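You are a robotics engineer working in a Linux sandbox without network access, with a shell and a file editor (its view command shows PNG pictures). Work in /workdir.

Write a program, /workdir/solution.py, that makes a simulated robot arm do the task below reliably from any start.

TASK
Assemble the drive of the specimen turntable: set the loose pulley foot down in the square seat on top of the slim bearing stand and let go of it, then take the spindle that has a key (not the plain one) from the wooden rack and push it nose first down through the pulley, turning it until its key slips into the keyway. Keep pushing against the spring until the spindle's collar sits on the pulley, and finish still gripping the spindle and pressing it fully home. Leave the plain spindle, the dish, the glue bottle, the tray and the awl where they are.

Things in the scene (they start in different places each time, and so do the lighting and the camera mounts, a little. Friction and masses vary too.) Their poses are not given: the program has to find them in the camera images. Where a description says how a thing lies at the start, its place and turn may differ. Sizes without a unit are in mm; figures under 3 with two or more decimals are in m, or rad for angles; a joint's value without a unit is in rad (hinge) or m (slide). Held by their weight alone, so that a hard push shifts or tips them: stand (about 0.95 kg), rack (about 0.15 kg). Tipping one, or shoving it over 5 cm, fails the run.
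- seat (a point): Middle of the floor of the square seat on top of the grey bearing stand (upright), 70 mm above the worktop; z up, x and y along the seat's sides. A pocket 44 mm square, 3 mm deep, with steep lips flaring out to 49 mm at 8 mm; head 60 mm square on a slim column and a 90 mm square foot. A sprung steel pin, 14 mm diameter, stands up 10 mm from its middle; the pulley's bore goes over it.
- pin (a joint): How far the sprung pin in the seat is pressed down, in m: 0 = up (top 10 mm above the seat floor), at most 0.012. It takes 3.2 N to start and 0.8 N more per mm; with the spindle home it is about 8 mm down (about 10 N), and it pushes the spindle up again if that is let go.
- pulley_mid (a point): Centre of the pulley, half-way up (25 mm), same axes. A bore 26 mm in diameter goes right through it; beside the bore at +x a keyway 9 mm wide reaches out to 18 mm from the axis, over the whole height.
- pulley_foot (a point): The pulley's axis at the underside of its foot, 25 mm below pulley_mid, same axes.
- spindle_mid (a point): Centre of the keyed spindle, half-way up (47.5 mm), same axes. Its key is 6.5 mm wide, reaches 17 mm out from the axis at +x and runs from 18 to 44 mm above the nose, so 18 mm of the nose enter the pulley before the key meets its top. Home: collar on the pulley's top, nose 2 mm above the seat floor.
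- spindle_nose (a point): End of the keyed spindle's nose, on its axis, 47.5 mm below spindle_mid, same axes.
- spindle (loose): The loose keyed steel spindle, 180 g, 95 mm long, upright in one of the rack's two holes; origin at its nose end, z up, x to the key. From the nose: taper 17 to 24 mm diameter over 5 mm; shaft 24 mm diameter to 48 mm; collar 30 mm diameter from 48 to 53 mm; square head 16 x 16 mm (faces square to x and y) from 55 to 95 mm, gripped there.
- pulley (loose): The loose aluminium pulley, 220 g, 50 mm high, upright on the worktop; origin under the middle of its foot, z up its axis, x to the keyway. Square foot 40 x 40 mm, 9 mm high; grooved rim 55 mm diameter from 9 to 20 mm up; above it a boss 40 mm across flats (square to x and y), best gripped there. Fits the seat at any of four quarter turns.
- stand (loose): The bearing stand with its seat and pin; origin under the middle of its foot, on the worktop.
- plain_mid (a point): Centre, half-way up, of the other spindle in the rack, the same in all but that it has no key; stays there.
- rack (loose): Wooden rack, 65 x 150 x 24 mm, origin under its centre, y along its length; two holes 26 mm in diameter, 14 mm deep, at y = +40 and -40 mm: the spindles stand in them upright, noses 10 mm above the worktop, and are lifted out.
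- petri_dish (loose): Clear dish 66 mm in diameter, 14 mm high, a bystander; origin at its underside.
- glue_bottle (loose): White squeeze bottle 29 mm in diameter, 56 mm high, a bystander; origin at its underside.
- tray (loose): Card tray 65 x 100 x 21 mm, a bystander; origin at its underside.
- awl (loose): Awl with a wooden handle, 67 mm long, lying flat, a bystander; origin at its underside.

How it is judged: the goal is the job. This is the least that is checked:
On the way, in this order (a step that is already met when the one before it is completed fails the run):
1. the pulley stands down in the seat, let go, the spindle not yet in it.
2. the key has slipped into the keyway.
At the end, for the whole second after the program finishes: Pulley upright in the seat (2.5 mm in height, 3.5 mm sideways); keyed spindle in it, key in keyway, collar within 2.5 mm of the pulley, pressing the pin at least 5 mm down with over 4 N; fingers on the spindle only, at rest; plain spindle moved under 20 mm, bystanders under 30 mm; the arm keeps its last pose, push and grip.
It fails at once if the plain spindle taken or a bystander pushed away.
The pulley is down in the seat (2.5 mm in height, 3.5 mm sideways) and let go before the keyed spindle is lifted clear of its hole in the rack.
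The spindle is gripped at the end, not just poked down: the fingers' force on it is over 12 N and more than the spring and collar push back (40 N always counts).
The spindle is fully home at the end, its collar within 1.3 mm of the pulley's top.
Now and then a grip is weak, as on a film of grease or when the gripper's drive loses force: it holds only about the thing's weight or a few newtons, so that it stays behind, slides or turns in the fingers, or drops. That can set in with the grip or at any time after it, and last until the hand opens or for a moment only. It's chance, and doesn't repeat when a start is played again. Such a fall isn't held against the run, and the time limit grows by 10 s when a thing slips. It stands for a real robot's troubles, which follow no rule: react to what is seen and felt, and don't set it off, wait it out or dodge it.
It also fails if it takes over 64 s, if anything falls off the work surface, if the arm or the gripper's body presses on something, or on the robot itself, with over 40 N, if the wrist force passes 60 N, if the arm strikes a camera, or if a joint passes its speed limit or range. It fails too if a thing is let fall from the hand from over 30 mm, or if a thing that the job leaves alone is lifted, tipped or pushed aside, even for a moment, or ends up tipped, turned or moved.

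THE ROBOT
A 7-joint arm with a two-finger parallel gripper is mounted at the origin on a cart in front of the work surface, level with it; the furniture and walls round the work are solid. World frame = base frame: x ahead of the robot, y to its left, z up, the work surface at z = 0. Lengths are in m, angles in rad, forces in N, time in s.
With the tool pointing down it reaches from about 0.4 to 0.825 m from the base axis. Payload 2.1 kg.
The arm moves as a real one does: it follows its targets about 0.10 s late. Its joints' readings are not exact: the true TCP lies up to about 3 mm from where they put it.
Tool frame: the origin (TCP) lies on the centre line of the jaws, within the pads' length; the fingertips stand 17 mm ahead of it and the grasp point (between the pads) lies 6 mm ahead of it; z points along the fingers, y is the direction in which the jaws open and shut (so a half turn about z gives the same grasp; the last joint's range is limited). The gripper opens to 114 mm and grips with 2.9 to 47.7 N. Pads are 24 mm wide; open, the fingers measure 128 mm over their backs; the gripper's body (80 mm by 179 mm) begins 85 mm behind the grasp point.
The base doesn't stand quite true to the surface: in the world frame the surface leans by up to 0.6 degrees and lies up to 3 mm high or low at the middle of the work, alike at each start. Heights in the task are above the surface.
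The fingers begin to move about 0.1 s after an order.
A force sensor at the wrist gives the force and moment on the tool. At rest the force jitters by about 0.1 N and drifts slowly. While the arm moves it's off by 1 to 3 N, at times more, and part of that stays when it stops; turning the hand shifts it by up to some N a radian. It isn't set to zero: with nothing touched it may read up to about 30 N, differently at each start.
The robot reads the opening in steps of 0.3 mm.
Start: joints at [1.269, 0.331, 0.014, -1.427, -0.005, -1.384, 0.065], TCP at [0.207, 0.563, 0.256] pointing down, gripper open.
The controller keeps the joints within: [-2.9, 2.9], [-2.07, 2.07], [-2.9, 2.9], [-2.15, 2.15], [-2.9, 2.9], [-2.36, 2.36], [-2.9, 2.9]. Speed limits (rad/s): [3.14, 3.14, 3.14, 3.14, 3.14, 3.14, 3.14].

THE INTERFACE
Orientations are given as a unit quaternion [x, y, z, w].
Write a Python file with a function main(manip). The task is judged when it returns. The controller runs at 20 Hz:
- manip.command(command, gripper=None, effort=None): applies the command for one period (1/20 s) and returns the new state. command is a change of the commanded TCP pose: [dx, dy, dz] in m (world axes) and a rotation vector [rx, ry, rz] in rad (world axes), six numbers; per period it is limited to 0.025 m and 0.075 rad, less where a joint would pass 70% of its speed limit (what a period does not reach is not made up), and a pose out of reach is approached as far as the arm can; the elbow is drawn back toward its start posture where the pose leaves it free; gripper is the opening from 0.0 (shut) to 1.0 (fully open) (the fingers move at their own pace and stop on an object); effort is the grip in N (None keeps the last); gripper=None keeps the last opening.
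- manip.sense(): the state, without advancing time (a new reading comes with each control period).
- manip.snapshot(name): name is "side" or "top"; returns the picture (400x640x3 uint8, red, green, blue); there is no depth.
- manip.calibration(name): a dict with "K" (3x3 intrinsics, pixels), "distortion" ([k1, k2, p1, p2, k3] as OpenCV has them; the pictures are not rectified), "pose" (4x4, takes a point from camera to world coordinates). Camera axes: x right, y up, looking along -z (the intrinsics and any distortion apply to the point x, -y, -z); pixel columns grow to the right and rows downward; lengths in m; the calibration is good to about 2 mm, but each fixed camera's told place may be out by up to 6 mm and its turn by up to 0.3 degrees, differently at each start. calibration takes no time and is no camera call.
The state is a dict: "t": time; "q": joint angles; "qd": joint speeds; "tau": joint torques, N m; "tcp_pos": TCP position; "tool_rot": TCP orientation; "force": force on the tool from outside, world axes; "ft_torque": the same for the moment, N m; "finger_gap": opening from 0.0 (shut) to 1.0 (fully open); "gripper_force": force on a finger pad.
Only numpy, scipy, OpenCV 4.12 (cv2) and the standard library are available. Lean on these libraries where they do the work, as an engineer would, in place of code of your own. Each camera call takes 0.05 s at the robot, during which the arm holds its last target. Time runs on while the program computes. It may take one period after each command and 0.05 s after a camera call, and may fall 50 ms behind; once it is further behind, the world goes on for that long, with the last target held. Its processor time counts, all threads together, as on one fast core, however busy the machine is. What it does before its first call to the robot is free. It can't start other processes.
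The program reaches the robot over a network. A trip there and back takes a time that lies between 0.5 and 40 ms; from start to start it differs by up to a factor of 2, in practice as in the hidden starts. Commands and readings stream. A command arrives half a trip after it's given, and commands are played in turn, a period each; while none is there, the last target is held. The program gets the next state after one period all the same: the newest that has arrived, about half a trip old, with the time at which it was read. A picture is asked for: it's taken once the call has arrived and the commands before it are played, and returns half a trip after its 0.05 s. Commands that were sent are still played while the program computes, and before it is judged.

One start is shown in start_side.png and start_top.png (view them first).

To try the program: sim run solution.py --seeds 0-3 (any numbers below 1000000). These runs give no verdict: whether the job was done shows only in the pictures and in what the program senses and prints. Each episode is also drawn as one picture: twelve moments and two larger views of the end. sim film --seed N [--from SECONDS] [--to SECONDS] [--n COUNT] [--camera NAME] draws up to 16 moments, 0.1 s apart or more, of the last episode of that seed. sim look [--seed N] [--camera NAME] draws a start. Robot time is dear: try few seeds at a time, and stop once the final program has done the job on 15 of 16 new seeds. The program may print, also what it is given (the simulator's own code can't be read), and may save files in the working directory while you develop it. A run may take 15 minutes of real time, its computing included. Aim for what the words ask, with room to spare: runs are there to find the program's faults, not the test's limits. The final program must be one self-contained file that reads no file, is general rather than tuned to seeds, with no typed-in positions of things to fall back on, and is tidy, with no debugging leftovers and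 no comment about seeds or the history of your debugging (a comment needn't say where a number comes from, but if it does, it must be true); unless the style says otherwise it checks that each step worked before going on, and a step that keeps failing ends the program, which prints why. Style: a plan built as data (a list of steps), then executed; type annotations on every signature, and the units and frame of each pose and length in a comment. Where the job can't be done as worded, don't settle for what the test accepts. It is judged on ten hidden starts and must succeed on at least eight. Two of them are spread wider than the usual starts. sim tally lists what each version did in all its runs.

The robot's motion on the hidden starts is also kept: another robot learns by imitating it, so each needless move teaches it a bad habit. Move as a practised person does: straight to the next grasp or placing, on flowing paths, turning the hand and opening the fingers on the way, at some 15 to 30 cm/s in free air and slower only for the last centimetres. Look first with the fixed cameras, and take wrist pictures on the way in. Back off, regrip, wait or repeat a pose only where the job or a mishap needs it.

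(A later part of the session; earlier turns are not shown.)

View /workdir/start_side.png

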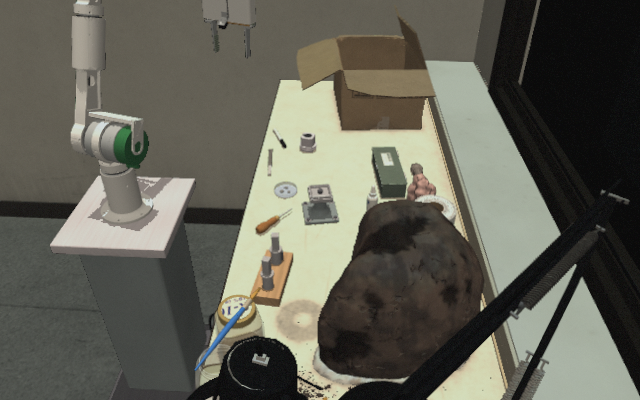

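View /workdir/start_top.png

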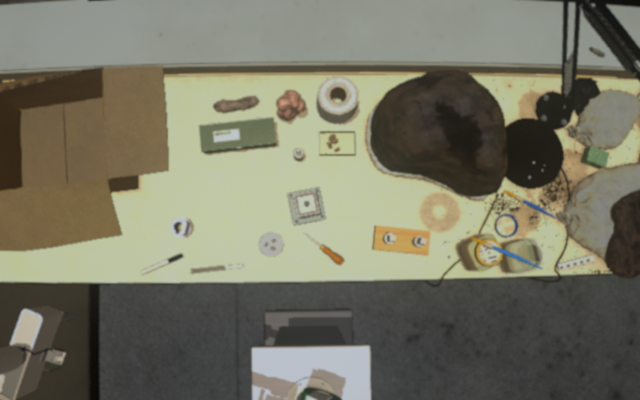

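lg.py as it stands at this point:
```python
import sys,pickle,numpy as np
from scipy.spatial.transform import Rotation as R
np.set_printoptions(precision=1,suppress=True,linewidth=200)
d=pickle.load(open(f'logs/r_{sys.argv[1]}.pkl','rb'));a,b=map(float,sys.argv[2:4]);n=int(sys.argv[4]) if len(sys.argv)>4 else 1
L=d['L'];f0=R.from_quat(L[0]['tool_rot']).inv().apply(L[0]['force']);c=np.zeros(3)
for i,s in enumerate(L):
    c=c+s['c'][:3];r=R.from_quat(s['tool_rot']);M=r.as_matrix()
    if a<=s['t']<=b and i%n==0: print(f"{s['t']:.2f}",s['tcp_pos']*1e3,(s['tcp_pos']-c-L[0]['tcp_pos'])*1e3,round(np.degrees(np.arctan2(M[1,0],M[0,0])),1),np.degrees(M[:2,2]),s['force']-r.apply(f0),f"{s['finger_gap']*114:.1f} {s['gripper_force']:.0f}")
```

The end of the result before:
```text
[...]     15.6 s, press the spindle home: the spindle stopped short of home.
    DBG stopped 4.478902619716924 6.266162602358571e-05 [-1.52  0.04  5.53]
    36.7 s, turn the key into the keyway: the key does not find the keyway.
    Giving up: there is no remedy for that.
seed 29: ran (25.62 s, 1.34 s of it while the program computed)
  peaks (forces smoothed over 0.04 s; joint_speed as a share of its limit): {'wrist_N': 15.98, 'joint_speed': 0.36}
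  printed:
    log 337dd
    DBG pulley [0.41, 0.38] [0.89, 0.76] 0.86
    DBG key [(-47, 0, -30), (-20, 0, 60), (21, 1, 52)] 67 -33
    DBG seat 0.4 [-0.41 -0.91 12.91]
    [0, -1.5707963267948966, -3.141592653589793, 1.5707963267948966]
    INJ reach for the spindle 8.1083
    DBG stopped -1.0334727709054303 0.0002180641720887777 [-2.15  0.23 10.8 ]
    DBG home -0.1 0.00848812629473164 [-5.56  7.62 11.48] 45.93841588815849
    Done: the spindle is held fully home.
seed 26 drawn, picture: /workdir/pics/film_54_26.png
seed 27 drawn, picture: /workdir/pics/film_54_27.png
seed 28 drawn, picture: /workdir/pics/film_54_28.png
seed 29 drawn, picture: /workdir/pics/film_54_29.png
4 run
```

```bash
cd /workdir && python lg.py e94d5 9.8 12.5 1; echo; python lg.py a97b8 14.2 17.5 1;echo; python lg.py 337dd 21 26 2
```

```text
9.84 [510.  -64.9  85.6] [2.4 0.2 3.6] -22.0 [-0.3 -0.4] [ 6.   1.4 -0.4] 28.1 0
9.89 [510.1 -65.1  85.8] [ 2.4 -0.   3.8] -22.1 [-0.3 -0.4] [ 6.2  1.3 -0.4] 25.0 0
9.94 [510.1 -65.2  86. ] [ 2.5 -0.2  4. ] -22.1 [-0.2 -0.4] [ 5.9  1.5 -0.4] 19.5 0
9.99 [510.1 -65.4  86.1] [ 2.5 -0.4  4.1] -22.2 [-0.2 -0.4] [ 6.6  1.4 -1.4] 15.8 46
10.04 [510.1 -65.4  86.1] [ 2.4 -0.4  4.1] -22.2 [-0.2 -0.4] [ 6.5  1.4 -1.4] 15.8 46
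10.09 [510.  -65.4  86.2] [ 0.7 -0.1  2. ] -22.1 [-0.2 -0.4] [ 6.6  1.5 -2.3] 15.8 46
10.14 [510.1 -65.4  86.6] [-1.1  0.1 -0.2] -22.1 [-0.2 -0.4] [ 6.4  1.4 -2.2] 15.8 46
10.19 [510.3 -65.6  87.7] [-0.6 -0.1 -0.6] -22.1 [-0.1 -0.4] [ 6.9  0.6 -2.3] 15.8 46
10.24 [510.2 -65.8  89.3] [-0.4 -0.4 -1.6] -22.2 [-0.2 -0.4] [ 6.8  0.8 -3.3] 15.8 46
10.29 [510.5 -65.9  91.6] [ 0.  -0.5 -3.4] -22.2 [-0.1 -0.5] [ 7.2  1.  -2.8] 15.8 46
10.34 [510.7 -65.9  95.3] [ 0.5 -0.5 -5.3] -22.1 [-0.1 -0.5] [ 7.6  0.3 -1.7] 17.8 0
10.39 [511.5 -66.1 100.4] [ 3.9 -1.   4.2] -22.1 [ 0.  -0.5] [ 6.4 -0.9  0.2] 18.7 0
10.44 [512.3 -66.3 102.5] [ 4.7 -1.2 10.6] -22.2 [ 0.2 -0.5] [7.3 1.1 0.7] 19.0 0
10.49 [511.6 -66.  101.7] [ 3.9 -1.  11.2] -22.2 [ 0.  -0.4] [6.6 2.5 5.5] 16.1 11
10.54 [511.7 -66.2 101.6] [ 4.  -1.1 11.2] -22.1 [ 0.  -0.4] [5.  2.  9.4] 15.8 46
10.59 [511.9 -66.2 101.6] [ 4.3 -1.2 11.1] -22.1 [ 0.  -0.5] [ 4.9  2.1 11.8] 15.8 46
10.64 [512.1 -66.3 101.6] [ 4.4 -1.2 12.8] -22.1 [ 0.  -0.5] [ 4.1  2.1 14.1] 15.8 46
10.69 [512.2 -66.3 101.5] [ 4.6 -1.3  5.8] -22.1 [ 0.  -0.5] [ 3.4  2.9 16.6] 15.8 46
10.74 [511.8 -66.1 101.7] [ 4.2 -1.1  5.9] -22.1 [ 0.  -0.4] [5.1 1.5 2.3] 15.8 46
10.79 [511.7 -66.  101.8] [ 4.1 -1.   8. ] -22.1 [-0.  -0.4] [ 6.   1.6 -0.3] 15.8 46
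10.84 [511.7 -66.  101.7] [ 4.1 -1.   9.8] -22.1 [-0.  -0.5] [6.5 1.6 4.9] 15.8 46
10.89 [511.8 -66.1 101.6] [ 4.2 -1.  11.6] -22.1 [-0.  -0.5] [ 5.4  1.6 10.9] 15.8 46
10.94 [512.1 -66.2 101.5] [ 4.5 -1.1 13.2] -22.1 [ 0.  -0.5] [ 3.7  1.9 17.2] 15.8 46
10.99 [512.2 -66.2 101.5] [ 4.6 -1.2  5.8] -22.1 [ 0.1 -0.5] [ 3.   2.8 20.6] 15.8 46
11.04 [511.8 -66.1 101.7] [ 4.3 -1.   5.7] -22.1 [ 0.  -0.4] [5.2 1.7 5.5] 15.8 46
11.09 [511.6 -66.  101.8] [ 4.1 -0.9  5.7] -22.1 [ 0.  -0.4] [6.5 1.  0.9] 15.8 46
11.14 [511.6 -66.  101.7] [ 4.1 -1.   7.8] -22.1 [-0.  -0.5] [6.3 1.2 3. ] 15.8 46
11.19 [511.6 -66.  101.6] [ 4.1 -1.   9.6] -22.1 [-0.  -0.5] [6.5 1.6 7.9] 15.8 46
11.24 [511.8 -66.1 101.6] [ 4.2 -1.  11.4] -22.1 [ 0.  -0.5] [ 5.7  2.  12.4] 15.8 46
11.29 [512.  -66.2 101.5] [ 4.5 -1.1 13. ] -22.1 [ 0.1 -0.5] [ 4.1  2.  18.1] 15.8 46
11.34 [512.2 -66.2 101.4] [ 4.6 -1.2  5.8] -22.1 [ 0.1 -0.5] [ 3.3  2.5 21.9] 15.8 46
11.39 [511.8 -66.1 101.6] [ 4.2 -1.   5.6] -22.1 [ 0.1 -0.5] [4.7 0.9 7.4] 15.8 46
11.44 [511.6 -66.  101.7] [ 4.1 -0.9  5.6] -22.1 [ 0.  -0.5] [6.  0.9 2.3] 15.8 46
11.49 [511.6 -66.  101.7] [ 4.1 -1.   7.6] -22.1 [ 0.  -0.5] [6.2 1.  3.7] 15.8 46
11.54 [511.6 -66.  101.6] [ 4.1 -1.   9.5] -22.1 [ 0.  -0.5] [6.3 1.3 8.2] 15.8 46
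11.59 [511.7 -66.1 101.6] [ 4.2 -1.  11.3] -22.1 [ 0.  -0.5] [ 5.7  1.3 13.1] 15.8 46
11.64 [511.9 -66.1 101.5] [ 4.4 -1.1 12.9] -22.1 [ 0.1 -0.5] [ 4.4  1.9 18.7] 15.8 46
11.69 [512.1 -66.2 101.5] [ 4.6 -1.1  5.8] -22.1 [ 0.1 -0.5] [ 3.4  2.5 21.7] 15.8 46
11.74 [511.7 -66.  101.6] [ 4.2 -1.   5.5] -22.1 [ 0.1 -0.5] [5.9 2.  9.5] 15.8 46
11.79 [511.6 -66.  101.7] [ 4.1 -0.9  5.5] -22.1 [ 0.1 -0.5] [6.3 1.2 4.3] 15.8 46
11.84 [511.6 -66.  101.7] [ 4.1 -1.   7.6] -22.1 [ 0.  -0.5] [6.  1.1 4.3] 15.8 46
11.89 [511.6 -66.  101.6] [ 4.1 -1.   9.5] -22.1 [ 0.  -0.5] [6.1 1.3 7.6] 15.8 46
11.94 [511.6 -66.1 101.6] [ 4.1 -1.  11.2] -22.1 [ 0.  -0.5] [ 5.7  1.5 11.7] 15.8 46
11.99 [511.9 -66.1 101.5] [ 4.4 -1.1 12.9] -22.1 [ 0.1 -0.5] [ 4.5  1.7 17.7] 15.8 46
12.04 [512.1 -66.2 101.5] [ 4.6 -1.1  5.8] -22.1 [ 0.1 -0.5] [ 3.3  2.3 20.9] 15.8 46
12.09 [511.7 -66.  101.6] [ 4.2 -1.   5.6] -22.1 [ 0.1 -0.5] [5.3 1.3 9.7] 15.8 46
12.14 [511.6 -66.  101.7] [ 4.1 -0.9  5.5] -22.1 [ 0.1 -0.5] [6.  1.3 4.5] 15.8 46
12.19 [511.6 -66.  101.7] [ 4.1 -0.9  7.6] -22.1 [ 0.1 -0.5] [6.4 1.4 4.6] 15.8 46
12.24 [511.6 -66.  101.6] [ 4.1 -1.   9.5] -22.1 [ 0.  -0.5] [5.9 1.4 7.1] 15.8 46
12.29 [511.6 -66.  101.6] [ 4.1 -1.  11.3] -22.1 [ 0.  -0.5] [ 6.   1.7 10.9] 15.8 46
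12.34 [511.9 -66.1 101.5] [ 4.4 -1.1 12.9] -22.1 [ 0.1 -0.5] [ 4.5  2.1 17.6] 15.8 46
12.39 [512.1 -66.2 101.5] [ 4.6 -1.1  5.8] -22.1 [ 0.1 -0.5] [ 3.6  2.5 20.9] 15.8 46
12.44 [511.7 -66.  101.6] [ 4.2 -1.   5.6] -22.1 [ 0.1 -0.5] [ 5.   1.5 10. ] 15.8 46
12.49 [511.6 -66.  101.7] [ 4.  -0.9  5.5] -22.1 [ 0.1 -0.5] [6.3 1.1 5.1] 15.8 46

14.23 [505.2  69.9 194.3] [ 2.9 -0.4  5. ] -16.6 [-0.1 -0.6] [-12.3  -3.7   0.3] 20.1 0
14.28 [505.2  69.8 194.2] [ 2.8 -0.5  5. ] -16.6 [-0.1 -0.6] [-12.5  -3.6   0.6] 20.1 0
14.33 [505.1  69.8 194.2] [ 2.8 -0.5  4.9] -16.6 [-0.1 -0.6] [-12.4  -3.6   1. ] 16.9 0
14.38 [504.9  69.9 193.8] [ 2.6 -0.4  5.9] -16.7 [-0.2 -0.6] [-12.3  -3.6  -0.7] 14.9 46
14.43 [504.9  69.9 193.1] [ 2.5 -0.4  6.4] -16.6 [-0.2 -0.6] [-12.8  -4.1  -0.5] 14.6 46
14.48 [504.9  69.9 192.1] [ 2.5 -0.4  6.6] -16.6 [-0.2 -0.6] [-12.8  -5.1  -1.3] 14.6 46
14.53 [504.9  69.8 191.1] [ 2.6 -0.5  6.9] -16.6 [-0.2 -0.6] [-13.   -4.2   1.8] 14.6 46
14.58 [505.2  69.8 190.6] [ 2.9 -0.5  7.6] -16.6 [-0.1 -0.6] [-13.   -4.2   2.5] 14.6 46
14.63 [505.   69.8 189.6] [ 2.7 -0.5  7.8] -16.6 [-0.2 -0.6] [-13.   -3.7   3.5] 14.6 46
14.68 [505.1  69.8 188.5] [ 2.8 -0.6  8. ] -16.6 [-0.2 -0.6] [-13.3  -3.7   4.8] 14.6 46
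14.73 [505.1  69.7 187.4] [ 2.7 -0.6  7.1] -16.6 [-0.2 -0.6] [-12.9  -3.9   4.9] 14.6 46
14.78 [505.1  69.7 186.7] [ 2.8 -0.6  6.5] -16.6 [-0.2 -0.6] [-12.8  -3.9   5.4] 14.9 46
14.83 [505.1  69.7 186.3] [ 2.8 -0.6  6.2] -16.6 [-0.2 -0.6] [-12.6  -3.8   6.1] 14.9 46
14.88 [505.1  69.7 186.1] [ 2.8 -0.6  6.1] -16.6 [-0.2 -0.6] [-12.9  -3.6   6. ] 14.9 46
14.93 [505.1  69.7 186.1] [ 2.8 -0.6  6. ] -16.6 [-0.2 -0.6] [-13.   -4.    6.2] 14.9 46
14.98 [505.1  69.7 186. ] [ 2.8 -0.6  6. ] -16.6 [-0.2 -0.6] [-13.   -3.8   6.2] 14.9 46
15.03 [505.1  69.7 186. ] [ 2.8 -0.6  6. ] -16.6 [-0.2 -0.6] [-12.9  -3.8   6.2] 14.9 46
15.08 [505.1  69.7 186. ] [ 2.8 -0.6  7.7] -16.6 [-0.2 -0.6] [-12.6  -4.1   6.9] 14.9 46
15.13 [505.1  69.7 185.3] [ 2.8 -0.6  8.9] -16.6 [-0.1 -0.6] [-12.5  -4.2   7.3] 14.9 46
15.18 [505.1  69.7 184.1] [ 2.8 -0.6  9.4] -16.6 [-0.1 -0.6] [-13.2  -3.7   8.5] 14.9 46
15.23 [505.4  69.6 183.6] [ 3.1 -0.7 10.6] -16.6 [-0.1 -0.7] [-13.2  -3.1  14.1] 14.9 46
15.28 [506.2  69.2 183.4] [ 3.9 -1.1 10.8] -16.4 [ 0.  -0.7] [-13.   -3.3  17.8] 14.9 46
15.33 [506.7  69.  183.3] [ 4.3 -1.3 10.8] -16.3 [ 0.1 -0.7] [-13.9  -3.3  19.2] 14.9 46
15.38 [506.8  68.9 183.3] [ 4.5 -1.4  6. ] -16.3 [ 0.1 -0.7] [-13.8  -3.4  19.5] 14.9 46
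15.43 [506.6  68.9 183.3] [ 4.3 -1.4  6. ] -16.4 [ 0.1 -0.7] [-12.3  -3.   15.5] 14.9 46
15.48 [506.1  69.  183.4] [ 3.8 -1.3  6.3] -16.6 [-0.  -0.7] [-12.3  -3.7  14.5] 14.9 46
15.53 [506.2  69.  183.4] [ 3.9 -1.3  6.3] -16.6 [-0.  -0.7] [-12.3  -3.5  14.5] 14.9 46
15.58 [506.2  69.  183.4] [ 3.9 -1.3  6.3] -16.6 [-0.  -0.7] [-12.6  -3.7  14.6] 14.9 46
15.63 [506.2  69.  183.4] [ 3.9 -1.3  6.3] -16.6 [-0.  -0.7] [-12.4  -3.9  14.4] 14.9 46
15.68 [506.2  69.  183.4] [ 3.9 -1.3  6.3] -16.6 [ 0.  -0.7] [-12.5  -3.8  14.4] 14.9 46
15.73 [506.2  69.  183.4] [ 3.9 -1.3  6.3] -16.6 [ 0.  -0.7] [-12.4  -3.7  14.4] 14.9 46
15.78 [506.2  69.  183.4] [ 3.9 -1.3  7.6] -16.6 [ 0.  -0.7] [-12.4  -3.8  14.3] 14.9 46
15.83 [506.2  69.  183.4] [ 3.9 -1.3  8.8] -16.6 [ 0.  -0.7] [-12.4  -3.8  14.4] 14.9 46
15.88 [506.2  69.  183.4] [ 3.9 -1.3 10.1] -16.6 [ 0.  -0.7] [-12.2  -3.9  14.2] 14.9 46
15.93 [506.4  68.9 183.3] [ 4.1 -1.4 11.2] -16.5 [ 0.  -0.7] [-13.5  -3.8  17.3] 14.9 46
15.98 [506.8  68.8 183.2] [ 4.5 -1.5 12.4] -16.4 [ 0.1 -0.8] [-14.   -4.   20.2] 14.9 46
16.03 [507.2  68.6 183.1] [ 4.9 -1.7 12.4] -16.3 [ 0.2 -0.8] [-14.7  -3.8  23.4] 14.9 46
16.08 [507.3  68.5 183.1] [ 5.  -1.8  6. ] -16.3 [ 0.2 -0.8] [-14.9  -3.6  23.9] 14.9 46
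16.13 [507.1  68.6 183.3] [ 4.8 -1.7  6. ] -16.3 [ 0.2 -0.8] [-13.   -4.1  15.8] 14.9 46
16.18 [506.3  68.8 183.4] [ 4.1 -1.5  6. ] -16.5 [ 0.  -0.8] [-12.5  -3.5  13.8] 14.9 46
16.23 [506.3  68.9 183.4] [ 4.1 -1.4  6.4] -16.2 [ 0.  -0.8] [-12.3  -3.5  14.6] 14.9 46
16.28 [506.3  69.  183.4] [ 4.1 -1.3  6.8] -15.6 [ 0.  -0.7] [-11.6  -3.4  14.8] 14.9 46
16.33 [506.3  69.  183.4] [ 4.1 -1.3  7.2] -14.9 [ 0.  -0.7] [-11.6  -4.3  14.7] 14.9 46
16.38 [506.3  69.1 183.4] [ 4.1 -1.2  7.6] -14.1 [ 0.  -0.7] [-11.8  -3.9  14.9] 14.9 46
16.43 [506.4  69.1 183.4] [ 4.1 -1.2  8. ] -13.3 [ 0.  -0.7] [-11.4  -3.4  14.6] 14.9 46
16.48 [506.4  69.2 183.4] [ 4.2 -1.2  8.4] -12.5 [ 0.  -0.7] [-11.3  -3.5  14.9] 14.9 46
16.53 [506.5  69.2 183.3] [ 4.3 -1.1  8.8] -11.7 [ 0.  -0.7] [-12.2  -4.1  16.1] 14.9 46
16.58 [506.8  69.  183.3] [ 4.6 -1.3  9.1] -10.9 [ 0.1 -0.8] [-11.8  -4.1  18.1] 14.9 46
16.63 [507.   68.9 183.2] [ 4.8 -1.4  9.1] -10.0 [ 0.1 -0.8] [-12.5  -4.7  18.6] 14.9 46
16.68 [507.1  68.9 183.2] [ 4.9 -1.4  9.1] -9.2 [ 0.1 -0.8] [-11.9  -4.4  18.4] 14.9 46
16.73 [507.2  68.9 183.2] [ 5.  -1.4  6.1] -8.4 [ 0.1 -0.8] [-11.6  -5.1  16.8] 14.9 46
16.78 [506.8  69.1 183.4] [ 4.5 -1.2  6.3] -7.7 [ 0.1 -0.7] [-10.   -4.3  13.5] 14.9 46
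16.83 [506.2  69.4 183.5] [ 3.9 -0.9  6.8] -6.9 [-0.  -0.7] [-10.5  -4.5  12.4] 14.9 46
16.88 [506.2  69.4 183.5] [ 3.9 -0.9  7.2] -6.1 [-0.  -0.7] [-10.8  -4.   12.1] 14.9 46
16.93 [506.2  69.4 183.4] [ 4.  -0.9  7.5] -5.3 [-0.  -0.7] [-10.1  -4.4  13.4] 14.9 46
16.98 [506.3  69.4 183.4] [ 4.1 -1.   7.9] -4.5 [-0.  -0.7] [-11.2  -4.6  14.5] 14.9 46
17.03 [506.5  69.3 183.3] [ 4.3 -1.1  8.2] -3.7 [ 0.  -0.7] [-10.5  -4.7  15.4] 14.9 46
17.08 [506.7  69.3 183.3] [ 4.4 -1.2  8.6] -3.2 [ 0.1 -0.7] [-10.4  -4.3  16. ] 14.9 46
17.13 [506.8  69.3 183.3] [ 4.4 -1.3  9. ] -3.2 [ 0.1 -0.7] [-10.6  -4.4  16.7] 14.9 46
17.18 [506.8  69.2 183.3] [ 4.4 -1.4  9.4] -3.5 [ 0.1 -0.7] [-11.   -4.5  17.2] 14.9 46
17.23 [506.8  69.2 183.3] [ 4.5 -1.5  9.5] -3.8 [ 0.1 -0.8] [-11.3  -3.4  16.7] 14.9 46
17.28 [506.9  69.1 183.3] [ 4.6 -1.7  9.5] -4.6 [ 0.1 -0.8] [-10.7  -4.1  16.2] 14.9 46
17.33 [506.9  69.  183.3] [ 4.6 -1.8  9.7] -5.4 [ 0.2 -0.8] [-11.3  -4.4  15.6] 14.9 46
17.38 [506.9  69.  183.3] [ 4.5 -1.9 10.1] -6.2 [ 0.2 -0.8] [-11.   -4.9  15.8] 14.9 46
17.43 [506.9  69.  183.3] [ 4.6 -1.9 10.5] -7.0 [ 0.2 -0.8] [-12.1  -5.   17. ] 14.9 46
17.48 [507.   68.9 183.2] [ 4.7 -2.  10.5] -7.8 [ 0.2 -0.8] [-12.5  -4.1  18.3] 14.9 46

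21.02 [441.6  60.9 177.7] [ 3.1 -1.1  4.8] 82.0 [-0.   0.3] [2.3 0.2 2.1] 16.1 46
21.12 [440.7  61.7 177.6] [ 3.1 -1.   4.8] 80.3 [-0.   0.3] [ 2.1 -1.1  2.8] 16.1 46
21.22 [439.9  62.6 177.6] [ 3.  -0.9  4.7] 78.8 [-0.   0.3] [ 2.8 -0.9  2.3] 16.1 46
21.32 [439.1  63.4 177.6] [ 3.  -0.9  4.8] 77.1 [-0.   0.3] [ 2.1 -1.   2. ] 16.1 46
21.42 [438.2  64.3 177.6] [ 3.  -0.8  4.8] 75.5 [-0.   0.3] [ 2.8 -1.5  1.3] 16.1 46
21.52 [437.4  65.2 177.5] [ 2.9 -0.8  4.8] 73.9 [-0.   0.3] [ 2.  -2.4  1.9] 16.1 46
21.62 [436.6  66.  177.5] [ 2.9 -0.7  4.8] 72.3 [-0.   0.3] [ 2.5 -2.2  2. ] 16.1 46
21.72 [435.8  66.9 177.5] [ 2.9 -0.6  4.8] 70.7 [-0.   0.3] [ 2.3 -2.4  1.9] 16.1 46
21.82 [435.1  67.7 177.4] [ 3.  -0.7  4.8] 69.9 [-0.   0.3] [ 2.2 -2.5  2.2] 16.1 46
21.92 [434.8  68.  177.5] [ 3.4 -1.1  4.8] 70.9 [0.1 0.3] [ 2.5 -2.8  2.3] 16.1 46
22.02 [434.5  68.4 177.5] [ 3.7 -1.6  4.9] 72.4 [0.1 0.2] [ 2.9 -2.6  2.1] 16.1 46
22.12 [433.6  69.  177.5] [ 3.6 -1.7  4.9] 73.6 [0.1 0.3] [ 3.1 -2.1  2.6] 16.1 46
22.22 [432.6  69.5 177.2] [ 3.3 -2.   4.6] 75.2 [0.  0.3] [ 3.1 -2.4  1.3] 16.1 46
22.32 [432.   70.1 177.2] [ 3.4 -2.2  4.7] 76.9 [0.  0.3] [ 3.8 -1.4  1.8] 16.1 46
22.42 [431.   71.1 177. ] [ 3.2 -2.   6.3] 78.5 [-0.   0.3] [ 3.  -0.9  2.8] 16.1 46
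22.52 [430.3  71.7 175.3] [ 3.3 -2.2  8.1] 79.2 [0.  0.2] [ 2.7 -1.9  2.7] 16.1 46
22.62 [429.2  72.9 172.5] [ 3.  -1.8  8.8] 79.3 [0.1 0.3] [ 2.7 -1.2  1.7] 16.1 46
22.72 [427.7  74.6 168.4] [ 2.3 -1.   8.2] 79.4 [-0.   0.3] [ 2.1 -0.4  0.4] 16.1 46
22.82 [426.8  75.7 164.4] [ 2.2 -0.7  7.7] 79.5 [-0.1  0.3] [ 1.4 -1.5  0.2] 16.1 46
22.92 [426.2  76.7 160.7] [ 2.4 -0.5  7.4] 79.5 [-0.1  0.3] [ 3.1 -1.8 -0.2] 16.1 46
23.02 [425.5  77.6 157.3] [ 2.5 -0.3  6.6] 79.5 [-0.1  0.3] [ 1.8 -0.8 -0.8] 16.1 46
23.12 [425.3  78.  155.5] [ 3.1 -0.8  6.8] 79.5 [-0.   0.3] [ 0.9 -1.2  3.9] 16.1 46
23.22 [425.2  78.1 154. ] [ 3.8 -1.4  6.9] 79.4 [0.1 0.3] [ 2.  -2.   4.7] 16.1 46
23.32 [425.   78.2 152.9] [ 4.4 -2.1  7. ] 79.4 [0.1 0.2] [ 1.7 -2.8  6.4] 16.1 46
23.42 [424.9  78.4 152. ] [ 5.1 -2.8  7.3] 79.3 [0.2 0.2] [ 1.8 -3.4  7.9] 16.1 46
23.52 [424.8  78.5 151.3] [ 5.8 -3.4  7.5] 79.3 [0.3 0.1] [ 2.6 -4.5  8.5] 16.1 46
23.62 [424.2  79.6 150.4] [ 6.  -3.1  7.5] 79.3 [0.3 0.2] [ 2.4 -3.1  9.1] 16.1 46
23.72 [423.9  80.3 149.8] [ 6.5 -3.2  7.6] 79.3 [0.4 0.1] [ 2.9 -3.8  9.9] 16.1 46
23.82 [423.5  80.8 149.2] [ 6.9 -3.5  7.7] 79.3 [0.4 0.1] [ 3.  -4.  11.9] 16.1 46
23.92 [423.3  81.2 148.9] [ 7.5 -4.   7.7] 79.3 [0.5 0.1] [ 2.6 -4.5 14.6] 16.1 46
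24.02 [423.1  81.5 148.8] [ 8.1 -4.4  7.8] 79.3 [0.5 0. ] [ 2.9 -5.5 15. ] 16.1 46
24.12 [422.5  82.7 148.9] [ 7.5 -3.3  6.3] 79.3 [0.5 0.1] [ 3.4 -4.4 10.3] 16.1 46
24.22 [421.8  83.7 148.9] [ 6.8 -2.2  6.3] 79.3 [0.5 0.2] [ 3.1 -3.1 10. ] 16.1 46
```

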